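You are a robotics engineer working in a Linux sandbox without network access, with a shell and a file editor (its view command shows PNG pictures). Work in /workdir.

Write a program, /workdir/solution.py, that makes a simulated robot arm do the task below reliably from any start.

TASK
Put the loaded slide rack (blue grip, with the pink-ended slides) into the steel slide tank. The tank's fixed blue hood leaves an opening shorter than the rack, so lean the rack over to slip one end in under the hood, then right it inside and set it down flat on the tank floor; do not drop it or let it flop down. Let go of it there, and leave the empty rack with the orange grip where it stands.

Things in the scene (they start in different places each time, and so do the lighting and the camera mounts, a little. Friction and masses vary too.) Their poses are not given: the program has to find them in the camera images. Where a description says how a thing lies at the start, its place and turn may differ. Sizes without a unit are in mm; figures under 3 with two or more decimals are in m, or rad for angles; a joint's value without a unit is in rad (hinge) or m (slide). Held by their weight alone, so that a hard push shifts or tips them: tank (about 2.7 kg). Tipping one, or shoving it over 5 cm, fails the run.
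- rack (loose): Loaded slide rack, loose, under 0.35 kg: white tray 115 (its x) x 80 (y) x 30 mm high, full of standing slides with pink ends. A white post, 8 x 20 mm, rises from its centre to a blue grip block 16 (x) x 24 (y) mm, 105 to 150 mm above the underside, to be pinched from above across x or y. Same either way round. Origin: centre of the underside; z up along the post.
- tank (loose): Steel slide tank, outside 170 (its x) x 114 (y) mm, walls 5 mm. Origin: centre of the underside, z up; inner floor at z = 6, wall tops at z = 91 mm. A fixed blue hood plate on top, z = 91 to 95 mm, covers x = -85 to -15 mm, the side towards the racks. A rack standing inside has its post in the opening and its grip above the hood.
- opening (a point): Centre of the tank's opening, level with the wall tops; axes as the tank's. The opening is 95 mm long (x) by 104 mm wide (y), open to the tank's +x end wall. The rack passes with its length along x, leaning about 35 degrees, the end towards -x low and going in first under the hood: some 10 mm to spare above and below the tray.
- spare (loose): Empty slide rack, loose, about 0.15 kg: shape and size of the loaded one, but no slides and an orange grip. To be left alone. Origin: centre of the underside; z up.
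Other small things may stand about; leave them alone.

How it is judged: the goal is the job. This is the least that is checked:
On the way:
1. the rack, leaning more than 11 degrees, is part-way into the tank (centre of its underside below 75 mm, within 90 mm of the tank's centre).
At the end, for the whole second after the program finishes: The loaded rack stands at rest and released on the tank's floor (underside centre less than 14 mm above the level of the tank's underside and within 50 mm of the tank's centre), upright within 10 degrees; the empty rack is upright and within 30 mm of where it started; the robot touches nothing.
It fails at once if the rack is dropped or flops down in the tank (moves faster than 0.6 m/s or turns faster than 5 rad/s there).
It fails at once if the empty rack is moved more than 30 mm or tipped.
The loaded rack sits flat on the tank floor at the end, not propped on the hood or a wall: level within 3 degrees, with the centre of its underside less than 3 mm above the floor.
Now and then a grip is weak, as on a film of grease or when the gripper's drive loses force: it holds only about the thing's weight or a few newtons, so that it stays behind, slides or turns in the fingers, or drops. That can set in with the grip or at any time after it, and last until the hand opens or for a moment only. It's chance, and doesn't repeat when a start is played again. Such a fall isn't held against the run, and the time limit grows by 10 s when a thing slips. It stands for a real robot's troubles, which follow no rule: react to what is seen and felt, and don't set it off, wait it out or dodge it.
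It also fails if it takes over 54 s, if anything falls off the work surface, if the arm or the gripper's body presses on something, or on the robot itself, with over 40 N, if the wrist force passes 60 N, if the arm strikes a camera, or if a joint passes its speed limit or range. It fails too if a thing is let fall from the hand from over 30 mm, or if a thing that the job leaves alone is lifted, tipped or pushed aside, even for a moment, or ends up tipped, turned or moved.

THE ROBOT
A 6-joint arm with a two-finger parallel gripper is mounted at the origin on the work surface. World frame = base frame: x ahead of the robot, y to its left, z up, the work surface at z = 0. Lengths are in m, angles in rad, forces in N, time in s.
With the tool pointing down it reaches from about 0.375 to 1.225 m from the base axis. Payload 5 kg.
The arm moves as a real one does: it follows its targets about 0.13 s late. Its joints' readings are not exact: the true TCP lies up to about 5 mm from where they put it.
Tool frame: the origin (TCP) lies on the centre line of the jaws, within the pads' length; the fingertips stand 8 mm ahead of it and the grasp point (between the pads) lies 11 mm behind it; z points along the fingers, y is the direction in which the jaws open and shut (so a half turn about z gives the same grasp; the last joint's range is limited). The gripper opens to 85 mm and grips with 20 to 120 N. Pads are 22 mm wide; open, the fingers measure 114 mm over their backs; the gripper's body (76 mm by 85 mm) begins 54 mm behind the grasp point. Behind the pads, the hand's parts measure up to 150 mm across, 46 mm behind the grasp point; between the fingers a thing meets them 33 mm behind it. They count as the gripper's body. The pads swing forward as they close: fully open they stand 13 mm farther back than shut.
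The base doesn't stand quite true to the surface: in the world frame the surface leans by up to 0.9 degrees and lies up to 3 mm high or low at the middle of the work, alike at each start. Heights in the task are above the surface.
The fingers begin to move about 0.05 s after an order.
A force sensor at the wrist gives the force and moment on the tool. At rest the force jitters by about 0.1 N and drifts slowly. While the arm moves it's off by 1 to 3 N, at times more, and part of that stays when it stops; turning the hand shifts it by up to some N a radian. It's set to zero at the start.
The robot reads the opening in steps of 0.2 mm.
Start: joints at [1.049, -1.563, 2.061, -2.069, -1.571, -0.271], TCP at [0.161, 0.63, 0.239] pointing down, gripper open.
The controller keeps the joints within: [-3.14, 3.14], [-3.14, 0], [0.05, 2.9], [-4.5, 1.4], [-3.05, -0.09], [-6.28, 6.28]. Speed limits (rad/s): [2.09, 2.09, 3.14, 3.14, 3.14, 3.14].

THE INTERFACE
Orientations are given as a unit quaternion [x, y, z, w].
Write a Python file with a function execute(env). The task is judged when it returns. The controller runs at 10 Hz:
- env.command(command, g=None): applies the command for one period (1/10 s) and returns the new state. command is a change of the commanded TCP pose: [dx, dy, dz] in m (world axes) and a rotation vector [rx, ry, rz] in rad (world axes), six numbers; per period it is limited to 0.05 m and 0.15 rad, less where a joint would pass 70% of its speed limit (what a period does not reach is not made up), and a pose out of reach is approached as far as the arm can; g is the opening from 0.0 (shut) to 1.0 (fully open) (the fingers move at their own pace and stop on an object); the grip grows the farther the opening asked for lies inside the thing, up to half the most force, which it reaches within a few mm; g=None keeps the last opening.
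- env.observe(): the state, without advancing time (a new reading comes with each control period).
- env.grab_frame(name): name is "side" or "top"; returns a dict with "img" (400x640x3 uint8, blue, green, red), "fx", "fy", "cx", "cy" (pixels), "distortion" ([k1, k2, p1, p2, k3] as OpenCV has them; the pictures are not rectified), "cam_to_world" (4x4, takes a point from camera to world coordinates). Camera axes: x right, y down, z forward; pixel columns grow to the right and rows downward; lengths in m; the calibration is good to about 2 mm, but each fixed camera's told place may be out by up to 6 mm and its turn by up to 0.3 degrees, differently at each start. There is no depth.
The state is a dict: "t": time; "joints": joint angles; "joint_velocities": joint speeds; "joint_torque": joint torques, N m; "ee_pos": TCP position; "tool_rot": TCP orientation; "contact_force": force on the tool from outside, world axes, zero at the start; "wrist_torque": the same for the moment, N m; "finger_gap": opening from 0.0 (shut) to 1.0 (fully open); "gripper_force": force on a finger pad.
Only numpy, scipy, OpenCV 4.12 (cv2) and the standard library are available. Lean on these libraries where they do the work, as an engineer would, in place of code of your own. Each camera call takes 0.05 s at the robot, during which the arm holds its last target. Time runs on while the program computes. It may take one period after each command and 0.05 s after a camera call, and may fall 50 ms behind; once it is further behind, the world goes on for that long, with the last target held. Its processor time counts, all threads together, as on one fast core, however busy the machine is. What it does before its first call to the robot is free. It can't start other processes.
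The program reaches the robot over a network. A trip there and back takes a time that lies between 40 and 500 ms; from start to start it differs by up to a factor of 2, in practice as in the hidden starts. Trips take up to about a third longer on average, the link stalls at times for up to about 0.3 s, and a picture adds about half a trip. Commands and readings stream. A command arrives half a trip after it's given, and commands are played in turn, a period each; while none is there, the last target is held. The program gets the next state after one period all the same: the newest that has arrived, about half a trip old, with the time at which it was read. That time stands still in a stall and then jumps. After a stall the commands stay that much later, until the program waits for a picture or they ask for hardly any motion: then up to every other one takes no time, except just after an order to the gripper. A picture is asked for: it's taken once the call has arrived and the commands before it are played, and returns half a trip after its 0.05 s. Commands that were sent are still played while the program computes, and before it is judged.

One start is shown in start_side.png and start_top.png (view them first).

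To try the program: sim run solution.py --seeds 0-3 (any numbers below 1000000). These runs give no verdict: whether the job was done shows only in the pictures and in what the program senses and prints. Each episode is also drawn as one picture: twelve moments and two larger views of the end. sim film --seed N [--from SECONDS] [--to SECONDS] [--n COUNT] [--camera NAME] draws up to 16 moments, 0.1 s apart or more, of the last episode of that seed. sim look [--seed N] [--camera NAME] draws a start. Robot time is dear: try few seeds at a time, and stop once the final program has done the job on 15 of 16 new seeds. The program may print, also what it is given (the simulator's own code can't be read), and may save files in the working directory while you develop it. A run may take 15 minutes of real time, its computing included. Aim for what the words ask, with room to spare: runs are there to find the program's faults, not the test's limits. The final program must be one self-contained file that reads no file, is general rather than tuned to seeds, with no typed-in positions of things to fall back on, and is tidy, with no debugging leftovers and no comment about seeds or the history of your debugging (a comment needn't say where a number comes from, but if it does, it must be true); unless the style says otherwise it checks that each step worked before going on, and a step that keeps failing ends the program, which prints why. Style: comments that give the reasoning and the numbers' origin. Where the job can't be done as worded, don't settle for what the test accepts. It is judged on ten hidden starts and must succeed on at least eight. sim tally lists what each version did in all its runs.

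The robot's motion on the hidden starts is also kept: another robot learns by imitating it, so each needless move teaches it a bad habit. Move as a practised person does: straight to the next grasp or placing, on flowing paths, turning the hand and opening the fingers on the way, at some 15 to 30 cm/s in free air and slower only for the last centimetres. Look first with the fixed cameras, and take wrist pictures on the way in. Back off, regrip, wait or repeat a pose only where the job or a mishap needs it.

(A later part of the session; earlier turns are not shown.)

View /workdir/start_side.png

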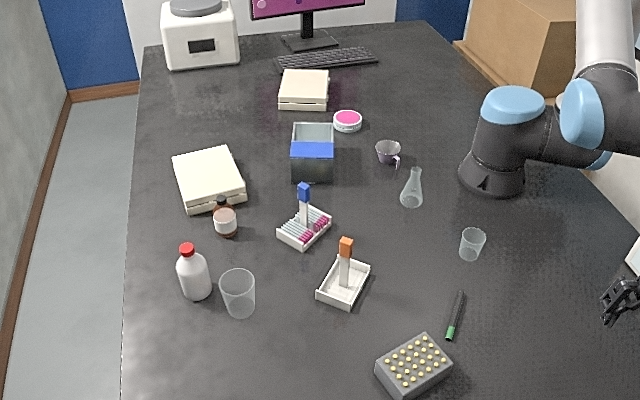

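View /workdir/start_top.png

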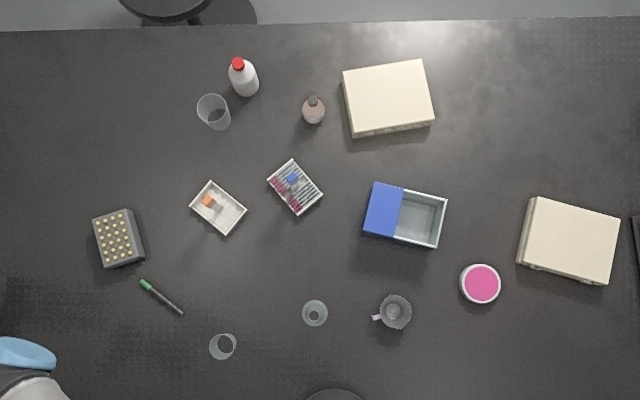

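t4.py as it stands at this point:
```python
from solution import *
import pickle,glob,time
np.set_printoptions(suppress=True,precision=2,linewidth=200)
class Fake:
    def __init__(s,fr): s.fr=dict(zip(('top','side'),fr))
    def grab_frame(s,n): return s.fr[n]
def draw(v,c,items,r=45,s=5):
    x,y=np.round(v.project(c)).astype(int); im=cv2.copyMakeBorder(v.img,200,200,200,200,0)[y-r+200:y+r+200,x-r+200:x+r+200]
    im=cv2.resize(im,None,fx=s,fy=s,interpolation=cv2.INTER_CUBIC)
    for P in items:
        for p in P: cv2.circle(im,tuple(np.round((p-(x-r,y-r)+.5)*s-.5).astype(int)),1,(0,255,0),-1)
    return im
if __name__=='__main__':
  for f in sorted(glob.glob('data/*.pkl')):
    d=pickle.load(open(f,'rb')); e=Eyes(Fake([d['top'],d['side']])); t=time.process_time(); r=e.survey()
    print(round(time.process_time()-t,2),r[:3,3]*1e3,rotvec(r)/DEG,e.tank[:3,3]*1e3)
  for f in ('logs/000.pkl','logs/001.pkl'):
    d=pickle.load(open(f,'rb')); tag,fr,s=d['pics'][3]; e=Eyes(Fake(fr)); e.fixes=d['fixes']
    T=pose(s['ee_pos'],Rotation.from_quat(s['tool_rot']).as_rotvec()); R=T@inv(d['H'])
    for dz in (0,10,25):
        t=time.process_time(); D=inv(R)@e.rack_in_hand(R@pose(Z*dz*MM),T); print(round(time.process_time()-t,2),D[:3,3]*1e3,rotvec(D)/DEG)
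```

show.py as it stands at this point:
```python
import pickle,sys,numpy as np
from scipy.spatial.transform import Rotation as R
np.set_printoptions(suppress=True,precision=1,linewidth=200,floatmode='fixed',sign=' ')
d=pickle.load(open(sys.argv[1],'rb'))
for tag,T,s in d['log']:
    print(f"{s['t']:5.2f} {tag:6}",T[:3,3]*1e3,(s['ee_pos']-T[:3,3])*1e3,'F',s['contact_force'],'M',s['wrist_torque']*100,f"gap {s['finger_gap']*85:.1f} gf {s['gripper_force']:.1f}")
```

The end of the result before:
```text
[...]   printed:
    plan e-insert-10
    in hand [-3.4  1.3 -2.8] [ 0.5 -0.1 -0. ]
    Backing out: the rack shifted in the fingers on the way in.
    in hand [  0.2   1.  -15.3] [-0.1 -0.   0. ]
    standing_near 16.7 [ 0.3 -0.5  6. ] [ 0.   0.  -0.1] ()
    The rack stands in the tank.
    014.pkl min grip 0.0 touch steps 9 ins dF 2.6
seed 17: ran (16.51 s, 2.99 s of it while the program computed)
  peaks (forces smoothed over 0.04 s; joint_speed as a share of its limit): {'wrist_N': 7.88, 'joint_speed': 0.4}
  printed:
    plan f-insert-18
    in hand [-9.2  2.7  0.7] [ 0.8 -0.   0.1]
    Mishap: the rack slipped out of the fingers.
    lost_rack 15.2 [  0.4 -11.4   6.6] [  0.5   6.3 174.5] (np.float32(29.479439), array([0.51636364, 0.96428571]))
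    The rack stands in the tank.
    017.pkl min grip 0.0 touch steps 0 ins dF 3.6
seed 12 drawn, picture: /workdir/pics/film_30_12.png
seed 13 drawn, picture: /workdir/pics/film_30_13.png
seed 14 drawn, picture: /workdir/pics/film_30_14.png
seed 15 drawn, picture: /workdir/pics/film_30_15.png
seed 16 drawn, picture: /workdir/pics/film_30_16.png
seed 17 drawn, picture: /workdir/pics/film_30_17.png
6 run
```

```bash
cd /workdir; cat > t11.py <<'E'
from t4 import *
import sys,itertools
for n in sys.argv[1:]:
    d=pickle.load(open(f'logs/{int(n):03d}.pkl','rb')); print('==',n)
    for tag,g in itertools.groupby(d['log'],key=lambda a:a[0]):
        g=list(g); F=np.array([s['contact_force'] for _,_,s in g]); gf=np.array([s['gripper_force'] for _,_,s in g])
        print(f"  {g[0][2]['t']:5.1f} {tag:11} n={len(g):3} dF={norm(F-F[0],axis=1).max():4.1f} gf {gf.min():.1f}..{gf.max():.1f}", f"depth {(g[0][1][2,3]-g[-1][2]['ee_pos'][2])*1e3:.1f} / {(g[0][1][2,3]-g[-1][1][2,3])*1e3:.1f}" if tag=='touch_down' else '', gf.round(1) if tag=='insert' and np.ptp(gf)>1.5 else '')
E
python3 t11.py 12 13 15 16 17
cat > t12.py <<'E'
from t4 import *
rows=[]
for n,name,i in ((17,'lost_rack',0),(16,'lost_rack',0),(16,'standing_near',0),(15,'standing_near',0),(16,'lost_rack',1)):
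    d=pickle.load(open(f'logs/{n:03d}.pkl','rb')); c=[c for c in d['calls'] if c['name']==name][i]
    V=[View(d['frames'][c['k']+j][1],c['fixes'][j]) for j in (0,1)] if name=='lost_rack' else [View(d['frames'][c['k']][1],c['fixes'][1])]
    r=c['out'] if name=='lost_rack' else c['args'][0]
    for v in V: rows.append(draw(v,c['tank'][:3,3]+Z*.1,[] if r is None else [Outline(v,r,p,[(TANK,c['tank'])]).px for p in (TRAY_EDGES,GRIP_EDGES)],r=80 if n==16 and name=='lost_rack' else 60,s=3 if n==16 and name=='lost_rack' else 4))
cv2.imwrite('pics/z.png',np.vstack([np.hstack(rows[:4]),np.hstack(rows[4:])]))
E
python3 t12.py
```

View /workdir/pics/z.png

View /workdir/pics/film_30_14.png

```text
== 12
    0.6 pick        n= 32 dF= 2.0 gf 0.0..0.0  
    3.8 grip        n=  5 dF= 5.2 gf 0.0..59.4  
    4.3 carry       n=  4 dF= 7.3 gf 0.0..59.4  
    4.7 stand_at    n=  4 dF= 2.5 gf 0.5..62.0  
    5.1 touch_down  n=  6 dF=12.7 gf 62.0..63.5 depth 1.0 / 0.8 
    5.7 release     n=  3 dF= 2.7 gf 0.0..62.6  
    6.3 pick        n=  5 dF= 0.7 gf 0.0..0.0  
    6.8 grip        n=  5 dF= 5.5 gf 0.0..59.4  
    7.3 carry       n= 30 dF= 8.4 gf 58.6..59.4  
   10.3 sight_rack  n=  1 dF= 0.0 gf 58.7..58.7  
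   10.9 insert      n= 35 dF= 2.0 gf 58.6..58.8  
   14.4 touch_down  n=  5 dF=14.6 gf 58.6..60.5 depth -3.2 / 0.2 
   14.9 release     n=  3 dF= 9.1 gf 0.0..60.3  
   15.2 draw_back   n=  8 dF= 1.3 gf 0.0..0.0  
== 13
    0.5 pick        n= 28 dF= 2.7 gf 0.0..0.0  
    3.3 grip        n=  5 dF= 2.9 gf 0.0..58.8  
    3.8 carry       n= 36 dF= 4.7 gf 58.4..58.8  
    7.4 sight_rack  n=  1 dF= 0.0 gf 58.5..58.5  
    7.9 insert      n=  4 dF= 1.3 gf 0.2..58.5  [58.5 58.5 58.5  0.2]
    8.3 back_out    n=  3 dF= 9.5 gf 0.0..4.5  
    8.6 release     n=  4 dF= 0.4 gf 0.0..0.0  
    9.0 find_again  n= 21 dF= 2.1 gf 0.0..0.0  
   14.4 pick        n= 28 dF=11.8 gf 0.0..4.3  
   17.2 grip        n=  5 dF=20.6 gf 0.0..59.1  
   17.7 carry       n= 20 dF= 6.7 gf 58.5..59.0  
   19.7 sight_rack  n=  1 dF= 0.0 gf 58.5..58.5  
   20.2 insert      n= 35 dF= 1.3 gf 58.5..58.6  
   23.7 touch_down  n=  7 dF=10.9 gf 58.5..59.9 depth -3.3 / 1.7 
   24.4 release     n=  2 dF= 3.5 gf 0.0..59.4  
   24.6 draw_back   n=  8 dF= 1.4 gf 0.0..0.0  
== 15
    0.4 pick        n= 33 dF= 2.3 gf 0.0..0.0  
    3.7 grip        n=  5 dF= 3.0 gf 0.0..58.9  
    4.2 carry       n= 30 dF= 5.0 gf 0.0..58.9  
    7.2 stand_at    n=  1 dF= 0.0 gf 0.0..0.0  
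    7.3 release     n=  3 dF= 0.6 gf 0.0..0.0  
    7.6 find_again  n= 21 dF= 3.3 gf 0.0..0.0  
   13.2 pick        n= 29 dF= 2.9 gf 0.0..0.0  
   16.1 grip        n=  4 dF= 4.3 gf 0.0..59.3  
   16.4 stand_at    n= 25 dF= 7.2 gf 58.6..59.3  
   18.9 touch_down  n= 34 dF=18.7 gf 58.7..60.1 depth 20.1 / 20.0 
   22.4 release     n=  2 dF= 5.5 gf 0.0..59.3  
   22.6 draw_back   n=  8 dF= 1.4 gf 0.0..0.0  
   23.5 find_again  n= 19 dF= 2.4 gf 0.0..0.0  
   28.8 pick        n= 25 dF= 2.0 gf 0.0..0.0  
   31.3 grip        n=  5 dF= 2.6 gf 0.0..60.7  
   31.8 carry       n= 15 dF= 3.6 gf 60.1..60.7  
   33.3 sight_rack  n=  1 dF= 0.0 gf 60.3..60.3  
   33.9 insert      n=  4 dF= 1.1 gf 23.6..60.4  [60.3 60.3 60.4 23.6]
   34.2 back_out    n=  8 dF= 2.0 gf 63.4..63.5  
   35.3 sight_rack  n=  1 dF= 0.0 gf 63.4..63.4  
   35.8 insert      n= 35 dF= 1.8 gf 63.4..63.5  
   39.3 touch_down  n= 10 dF=10.3 gf 63.4..64.7 depth -0.9 / 4.1 
   40.3 release     n=  2 dF= 0.8 gf 0.0..63.9  
   40.5 draw_back   n=  8 dF= 1.0 gf 0.0..0.0  
== 16
    0.5 pick        n= 38 dF= 1.9 gf 0.0..0.0  
    4.3 grip        n=  5 dF= 3.6 gf 0.0..59.4  
    4.8 carry       n= 23 dF= 6.5 gf 0.0..59.3  
    7.1 stand_at    n=  2 dF= 1.5 gf 0.0..0.0  
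    7.3 release     n=  4 dF= 0.4 gf 0.0..0.0  
    7.7 find_again  n= 33 dF= 2.2 gf 0.0..0.0  
   14.4 pick        n= 41 dF= 2.3 gf 0.0..0.0  
   18.5 grip        n=  4 dF= 3.7 gf 0.0..59.5  
   18.9 stand_at    n= 33 dF= 6.7 gf 58.8..61.1  
   22.2 touch_down  n= 31 dF=12.3 gf 61.1..61.5 depth 18.2 / 18.0 
   25.3 release     n=  2 dF= 5.3 gf 0.0..61.4  
   25.5 draw_back   n=  8 dF= 1.0 gf 0.0..0.0  
   26.5 find_again  n= 24 dF= 2.2 gf 0.0..0.0  
   31.0 pick        n= 23 dF= 2.5 gf 0.0..0.0  
   33.3 grip        n=  5 dF= 4.6 gf 0.0..58.4  
   33.8 carry       n= 16 dF= 7.4 gf 58.3..58.5  
   35.4 sight_rack  n=  1 dF= 0.0 gf 58.5..58.5  
   35.9 insert      n= 35 dF= 1.4 gf 58.5..58.6  
   39.4 touch_down  n= 12 dF=14.8 gf 58.5..60.3 depth 1.1 / 4.7 
   40.6 release     n=  2 dF= 2.1 gf 0.0..59.2  
   40.8 draw_back   n=  8 dF= 1.3 gf 0.0..0.0  
== 17
    0.5 pick        n= 36 dF= 2.9 gf 0.0..0.0  
    4.0 grip        n=  5 dF= 4.9 gf 0.0..59.3  
    4.5 carry       n= 23 dF= 7.5 gf 58.5..59.3  
    6.8 sight_rack  n=  1 dF= 0.0 gf 58.6..58.6  
    7.5 insert      n= 22 dF= 3.6 gf 0.0..58.7  [58.6 58.6 58.6 58.6 58.6 58.6 58.6 58.6 58.6 58.6 58.6 58.6 58.6 58.6 58.6 58.7 58.7 58.7  0.4  0.   0.   0. ]
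    9.7 release     n=  4 dF= 0.5 gf 0.0..0.0  
   10.1 find_again  n= 21 dF= 3.2 gf 0.0..0.0
```

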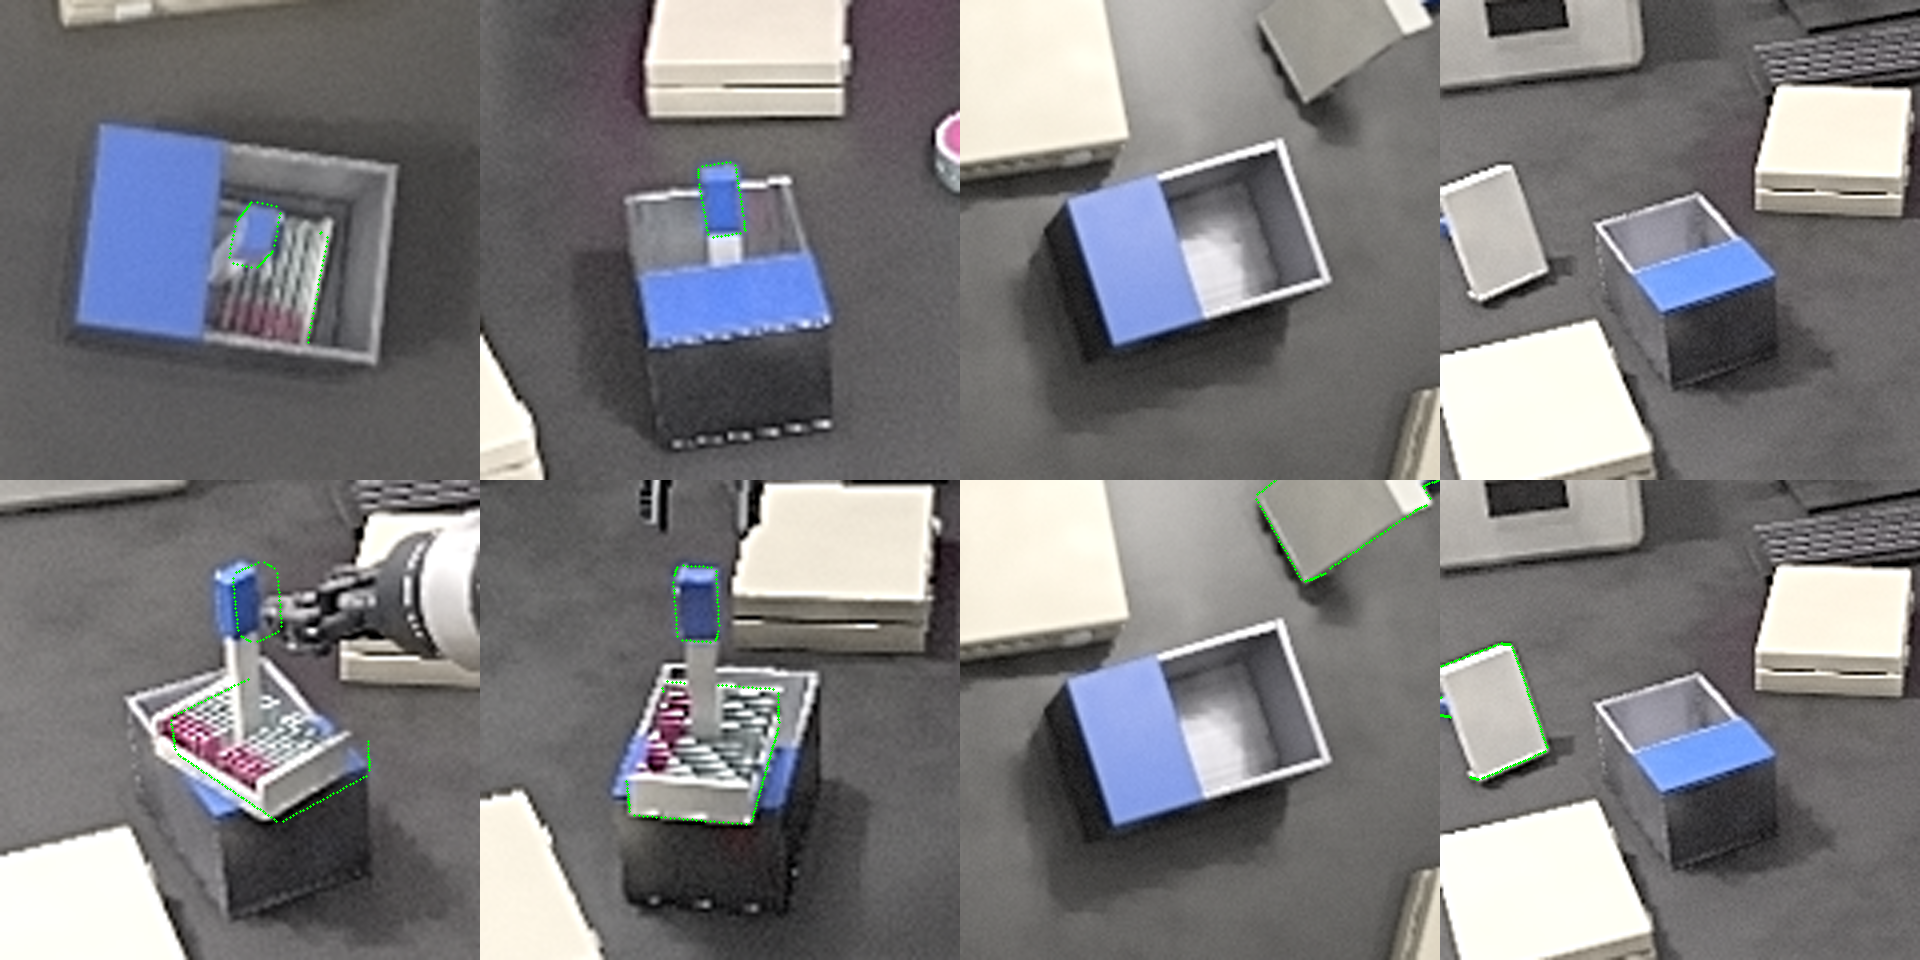

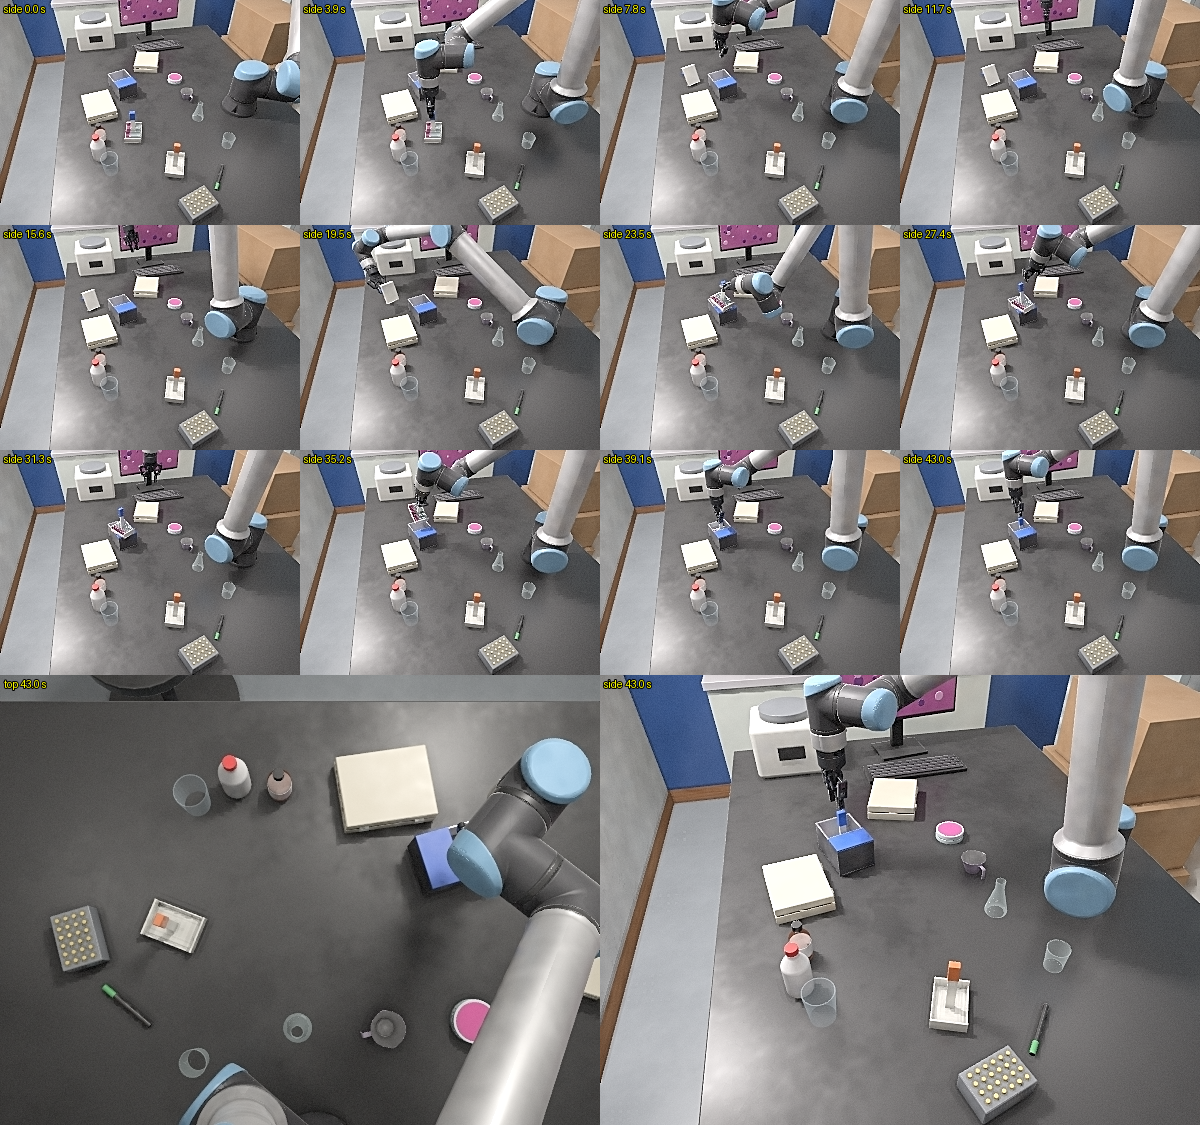

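```bash
cd /workdir; cat > t13.py <<'E'
from t4 import *
import sys
rows=[]
for n in sys.argv[1:]:
  d=pickle.load(open(f'logs/{int(n):03d}.pkl','rb'))
  cs=[c for c in d['calls'] if c['name']=='rack_in_hand' and c['out'] is not None]
  td=[(TT,s) for t,TT,s in d['log'] if t=='touch_down']
  if not cs or not td: continue
  c=cs[-1]
  e=Eyes(Fake([f[1] for f in d['frames'][c['k']:c['k']+2]])); e.fixes=c['fixes']; e.tank=c['tank']
  R,T=c['args']; r=e.rack_in_hand(R,T); D=inv(R)@r; V=e.look()
  st=d['frames'][c['k']][2]; H0=pose(st['ee_pos'],Rotation.from_quat(st['tool_rot']).as_rotvec())
  off=T[:3,3]-H0[:3,3]
  # first reading with contact
  last=[(TT,s) for t,TT,s in d['log'] if t=='touch_down' and s['t']>st['t']]
  if not last: continue
  f0=last[0][1]['contact_force'][2]; s=next((s for _,s in last if s['contact_force'][2]-f0>2.5),last[-1][1])
  H=pose(s['ee_pos'],Rotation.from_quat(s['tool_rot']).as_rotvec())
  Nn=inv(e.tank)@pose(off if len(cs)>1 else (0,0,0))@H@inv(T)@R
  ez=(r-R)[2,3]*1e3
  print(n,D[:3,3]*1e3,rotvec(D)/DEG,'off',off*1e3,'nominal %.1f resid %.1f'%(Nn[2,3]*1e3-6,Nn[2,3]*1e3-6+ez),'lowest',round(apply(Nn,TRAY_CORNERS)[:,2].min()*1e3-6+ez,1),'tank',rotvec(e.tank@pose(turn=-Z*rotvec(e.tank)[2]))[:2]/DEG,e.tank[:3,3]*1e3)
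  rows.append(np.hstack([draw(v,r[:3,3]+Z*.02,[Outline(v,r,p,[(HAND,T)]).px for p in (TRAY_EDGES,BAND_EDGES)],r=40,s=6) for v in V]))
rows=rows[-6:]
if len(rows)%2: rows.append(rows[0]*0)
cv2.imwrite('pics/z.png',np.vstack([np.hstack(rows[i:i+2]) for i in range(0,len(rows),2)]))
E
python3 t13.py 3 4 5 6 7 8 9 10 12 13 14 15 16;  python3 show.py logs/012.pkl | tail -n 22 | head -14
```

View /workdir/pics/z.png

```text
3 [-8.81  9.74 -1.96] [ 0.78 -0.04  0.27] off [ 0.23 -0.29  0.2 ] nominal 7.7 resid 0.8 lowest -3.1 tank [-0.06  0.23] [ 515.82 -131.84    1.51]
4 [-9.06  1.95 -0.62] [ 0.07 -0.02  0.08] off [ 0.25 -0.33  0.31] nominal 2.7 resid -3.3 lowest -3.3 tank [-0.08  0.38] [ 554.57 -245.49    2.5 ]
5 [-7.93 -5.75 -1.32] [-0.29  0.01 -0.1 ] off [ 0.27 -0.33  0.25] nominal 2.7 resid -3.1 lowest -3.2 tank [-0.26  0.06] [ 581.17 -206.08    2.22]
6 [-3.2   3.3  -4.33] [ 0.67 -0.07  0.09] off [ 0.19 -0.37  0.36] nominal 3.0 resid -2.4 lowest -2.6 tank [-0.25  0.17] [ 605.19 -285.95    2.51]
7 [-5.79  0.57 -2.  ] [ 0.05  0.02 -0.11] off [ 0.18 -0.35  0.2 ] nominal 2.1 resid -3.0 lowest -3.1 tank [-0.33  0.29] [ 441.87 -280.75    3.31]
8 [-7.77 -1.85 -0.04] [ 0.45 -0.04  0.05] off [ 0.11 -0.39  0.3 ] nominal 1.3 resid -3.4 lowest -3.5 tank [-0.34  0.33] [ 449.52 -296.65    3.88]
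9 [-11.28  12.78  -2.33] [ 0.3  -0.12  0.11] off [ 0.2  -0.47  0.3 ] nominal 5.5 resid -3.2 lowest -3.4 tank [0.26 0.35] [ 603.97 -228.98   -0.71]
10 [-2.31  1.05 -6.21] [-0.72 -0.09  0.05] off [ 0.1  -0.32  0.28] nominal 2.8 resid -3.5 lowest -3.6 tank [-0.49  0.33] [ 483.91 -215.53    4.35]
12 [-5.59 -6.13 -0.41] [-1.22  0.01 -0.01] off [ 0.17 -0.32  0.15] nominal 5.1 resid 1.5 lowest 0.6 tank [0.19 0.3 ] [599.76 -57.22   2.25]
13 [ 0.26  0.91 -4.36] [ 0.57 -0.07 -0.06] off [ 2.65  9.24 -1.74] nominal 3.4 resid 0.1 lowest -0.4 tank [-0.34  0.28] [ 483.56 -241.16    4.54]
14 [  0.18   0.98 -15.32] [-0.06 -0.03  0.05] off [ 0.23  0.93 -4.06] nominal 13.0 resid 0.9 lowest 0.8 tank [-0.34  0.15] [ 514.61 -153.02    3.57]
15 [-0.16 -0.46 -3.68] [-0.26 -0.04  0.11] off [ 2.68  6.49 -1.9 ] nominal 0.8 resid -2.2 lowest -2.4 tank [-0.21  0.29] [ 577.62 -235.2     2.62]
16 [-8.33 -0.87  1.43] [ 0.54 -0.13  0.11] off [ 0.25 -0.25  0.41] nominal 0.8 resid -3.1 lowest -3.6 tank [-0.29  0.39] [ 630.5  -292.09    3.88]
13.85 insert [603.0 -64.2 146.6] [-0.6 -3.4 14.9] F [ 2.2  0.3 -1.8] M [-8.7  3.2 -3.7] gap 15.2 gf 58.6
13.95 insert [603.0 -64.2 141.5] [-0.8 -4.1 14.1] F [ 1.3  0.7 -2.4] M [-4.8  4.7 -2.4] gap 15.2 gf 58.6
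14.05 insert [603.0 -64.2 136.9] [-0.9 -4.1 13.1] F [ 1.2  1.1 -1.8] M [-1.0  4.8 -5.3] gap 15.2 gf 58.6
14.15 insert [602.9 -64.2 132.8] [-0.9 -4.1 12.1] F [ 1.3  1.1 -2.4] M [-3.1  4.3 -4.2] gap 15.2 gf 58.6
14.24 insert [602.9 -64.2 129.0] [-0.8 -4.1 11.7] F [ 1.5  0.7 -2.8] M [-2.0  3.0 -3.3] gap 15.2 gf 58.6
14.35 insert [602.9 -64.2 126.8] [-0.9 -4.1  9.4] F [ 1.7  1.0 -2.4] M [-2.1  3.2 -4.6] gap 15.2 gf 58.6
14.45 touch_down [602.9 -64.2 126.8] [-0.9 -4.1  5.9] F [ 1.6  0.9 -2.5] M [-1.1  3.1 -4.3] gap 15.2 gf 58.6
14.55 touch_down [602.9 -64.2 126.8] [-1.0 -4.1  4.0] F [ 1.7  1.2 -2.8] M [-2.9  2.4 -3.2] gap 15.2 gf 58.6
14.65 touch_down [602.9 -64.2 126.0] [-0.9 -4.1  4.5] F [ 1.5  1.5 -0.3] M [ 6.5 18.6 -8.0] gap 15.2 gf 58.9
14.75 touch_down [602.9 -64.2 125.2] [-0.8 -4.1  5.1] F [ 1.3  2.6  3.8] M [ 31.2  31.4 -10.5] gap 15.2 gf 59.4
14.85 touch_down [602.9 -64.2 126.6] [-0.4 -4.2  3.4] F [  1.1   4.2  11.8] M [ 64.6  78.2 -17.6] gap 15.2 gf 60.5
14.95 release [602.9 -64.2 126.6] [-0.3 -4.2  3.5] F [ 0.1  3.2  8.7] M [ 36.1 102.5 -19.5] gap 15.2 gf 60.3
15.05 release [602.9 -64.2 126.6] [-0.6 -4.2  3.7] F [ 1.4  0.9  0.0] M [ 1.0  3.6 -3.8] gap 24.9 gf 0.0
15.14 release [602.9 -64.2 126.6] [-0.7 -4.2  3.7] F [ 1.4  1.2  0.1] M [-0.2  3.2 -3.2] gap 38.3 gf 0.0
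```

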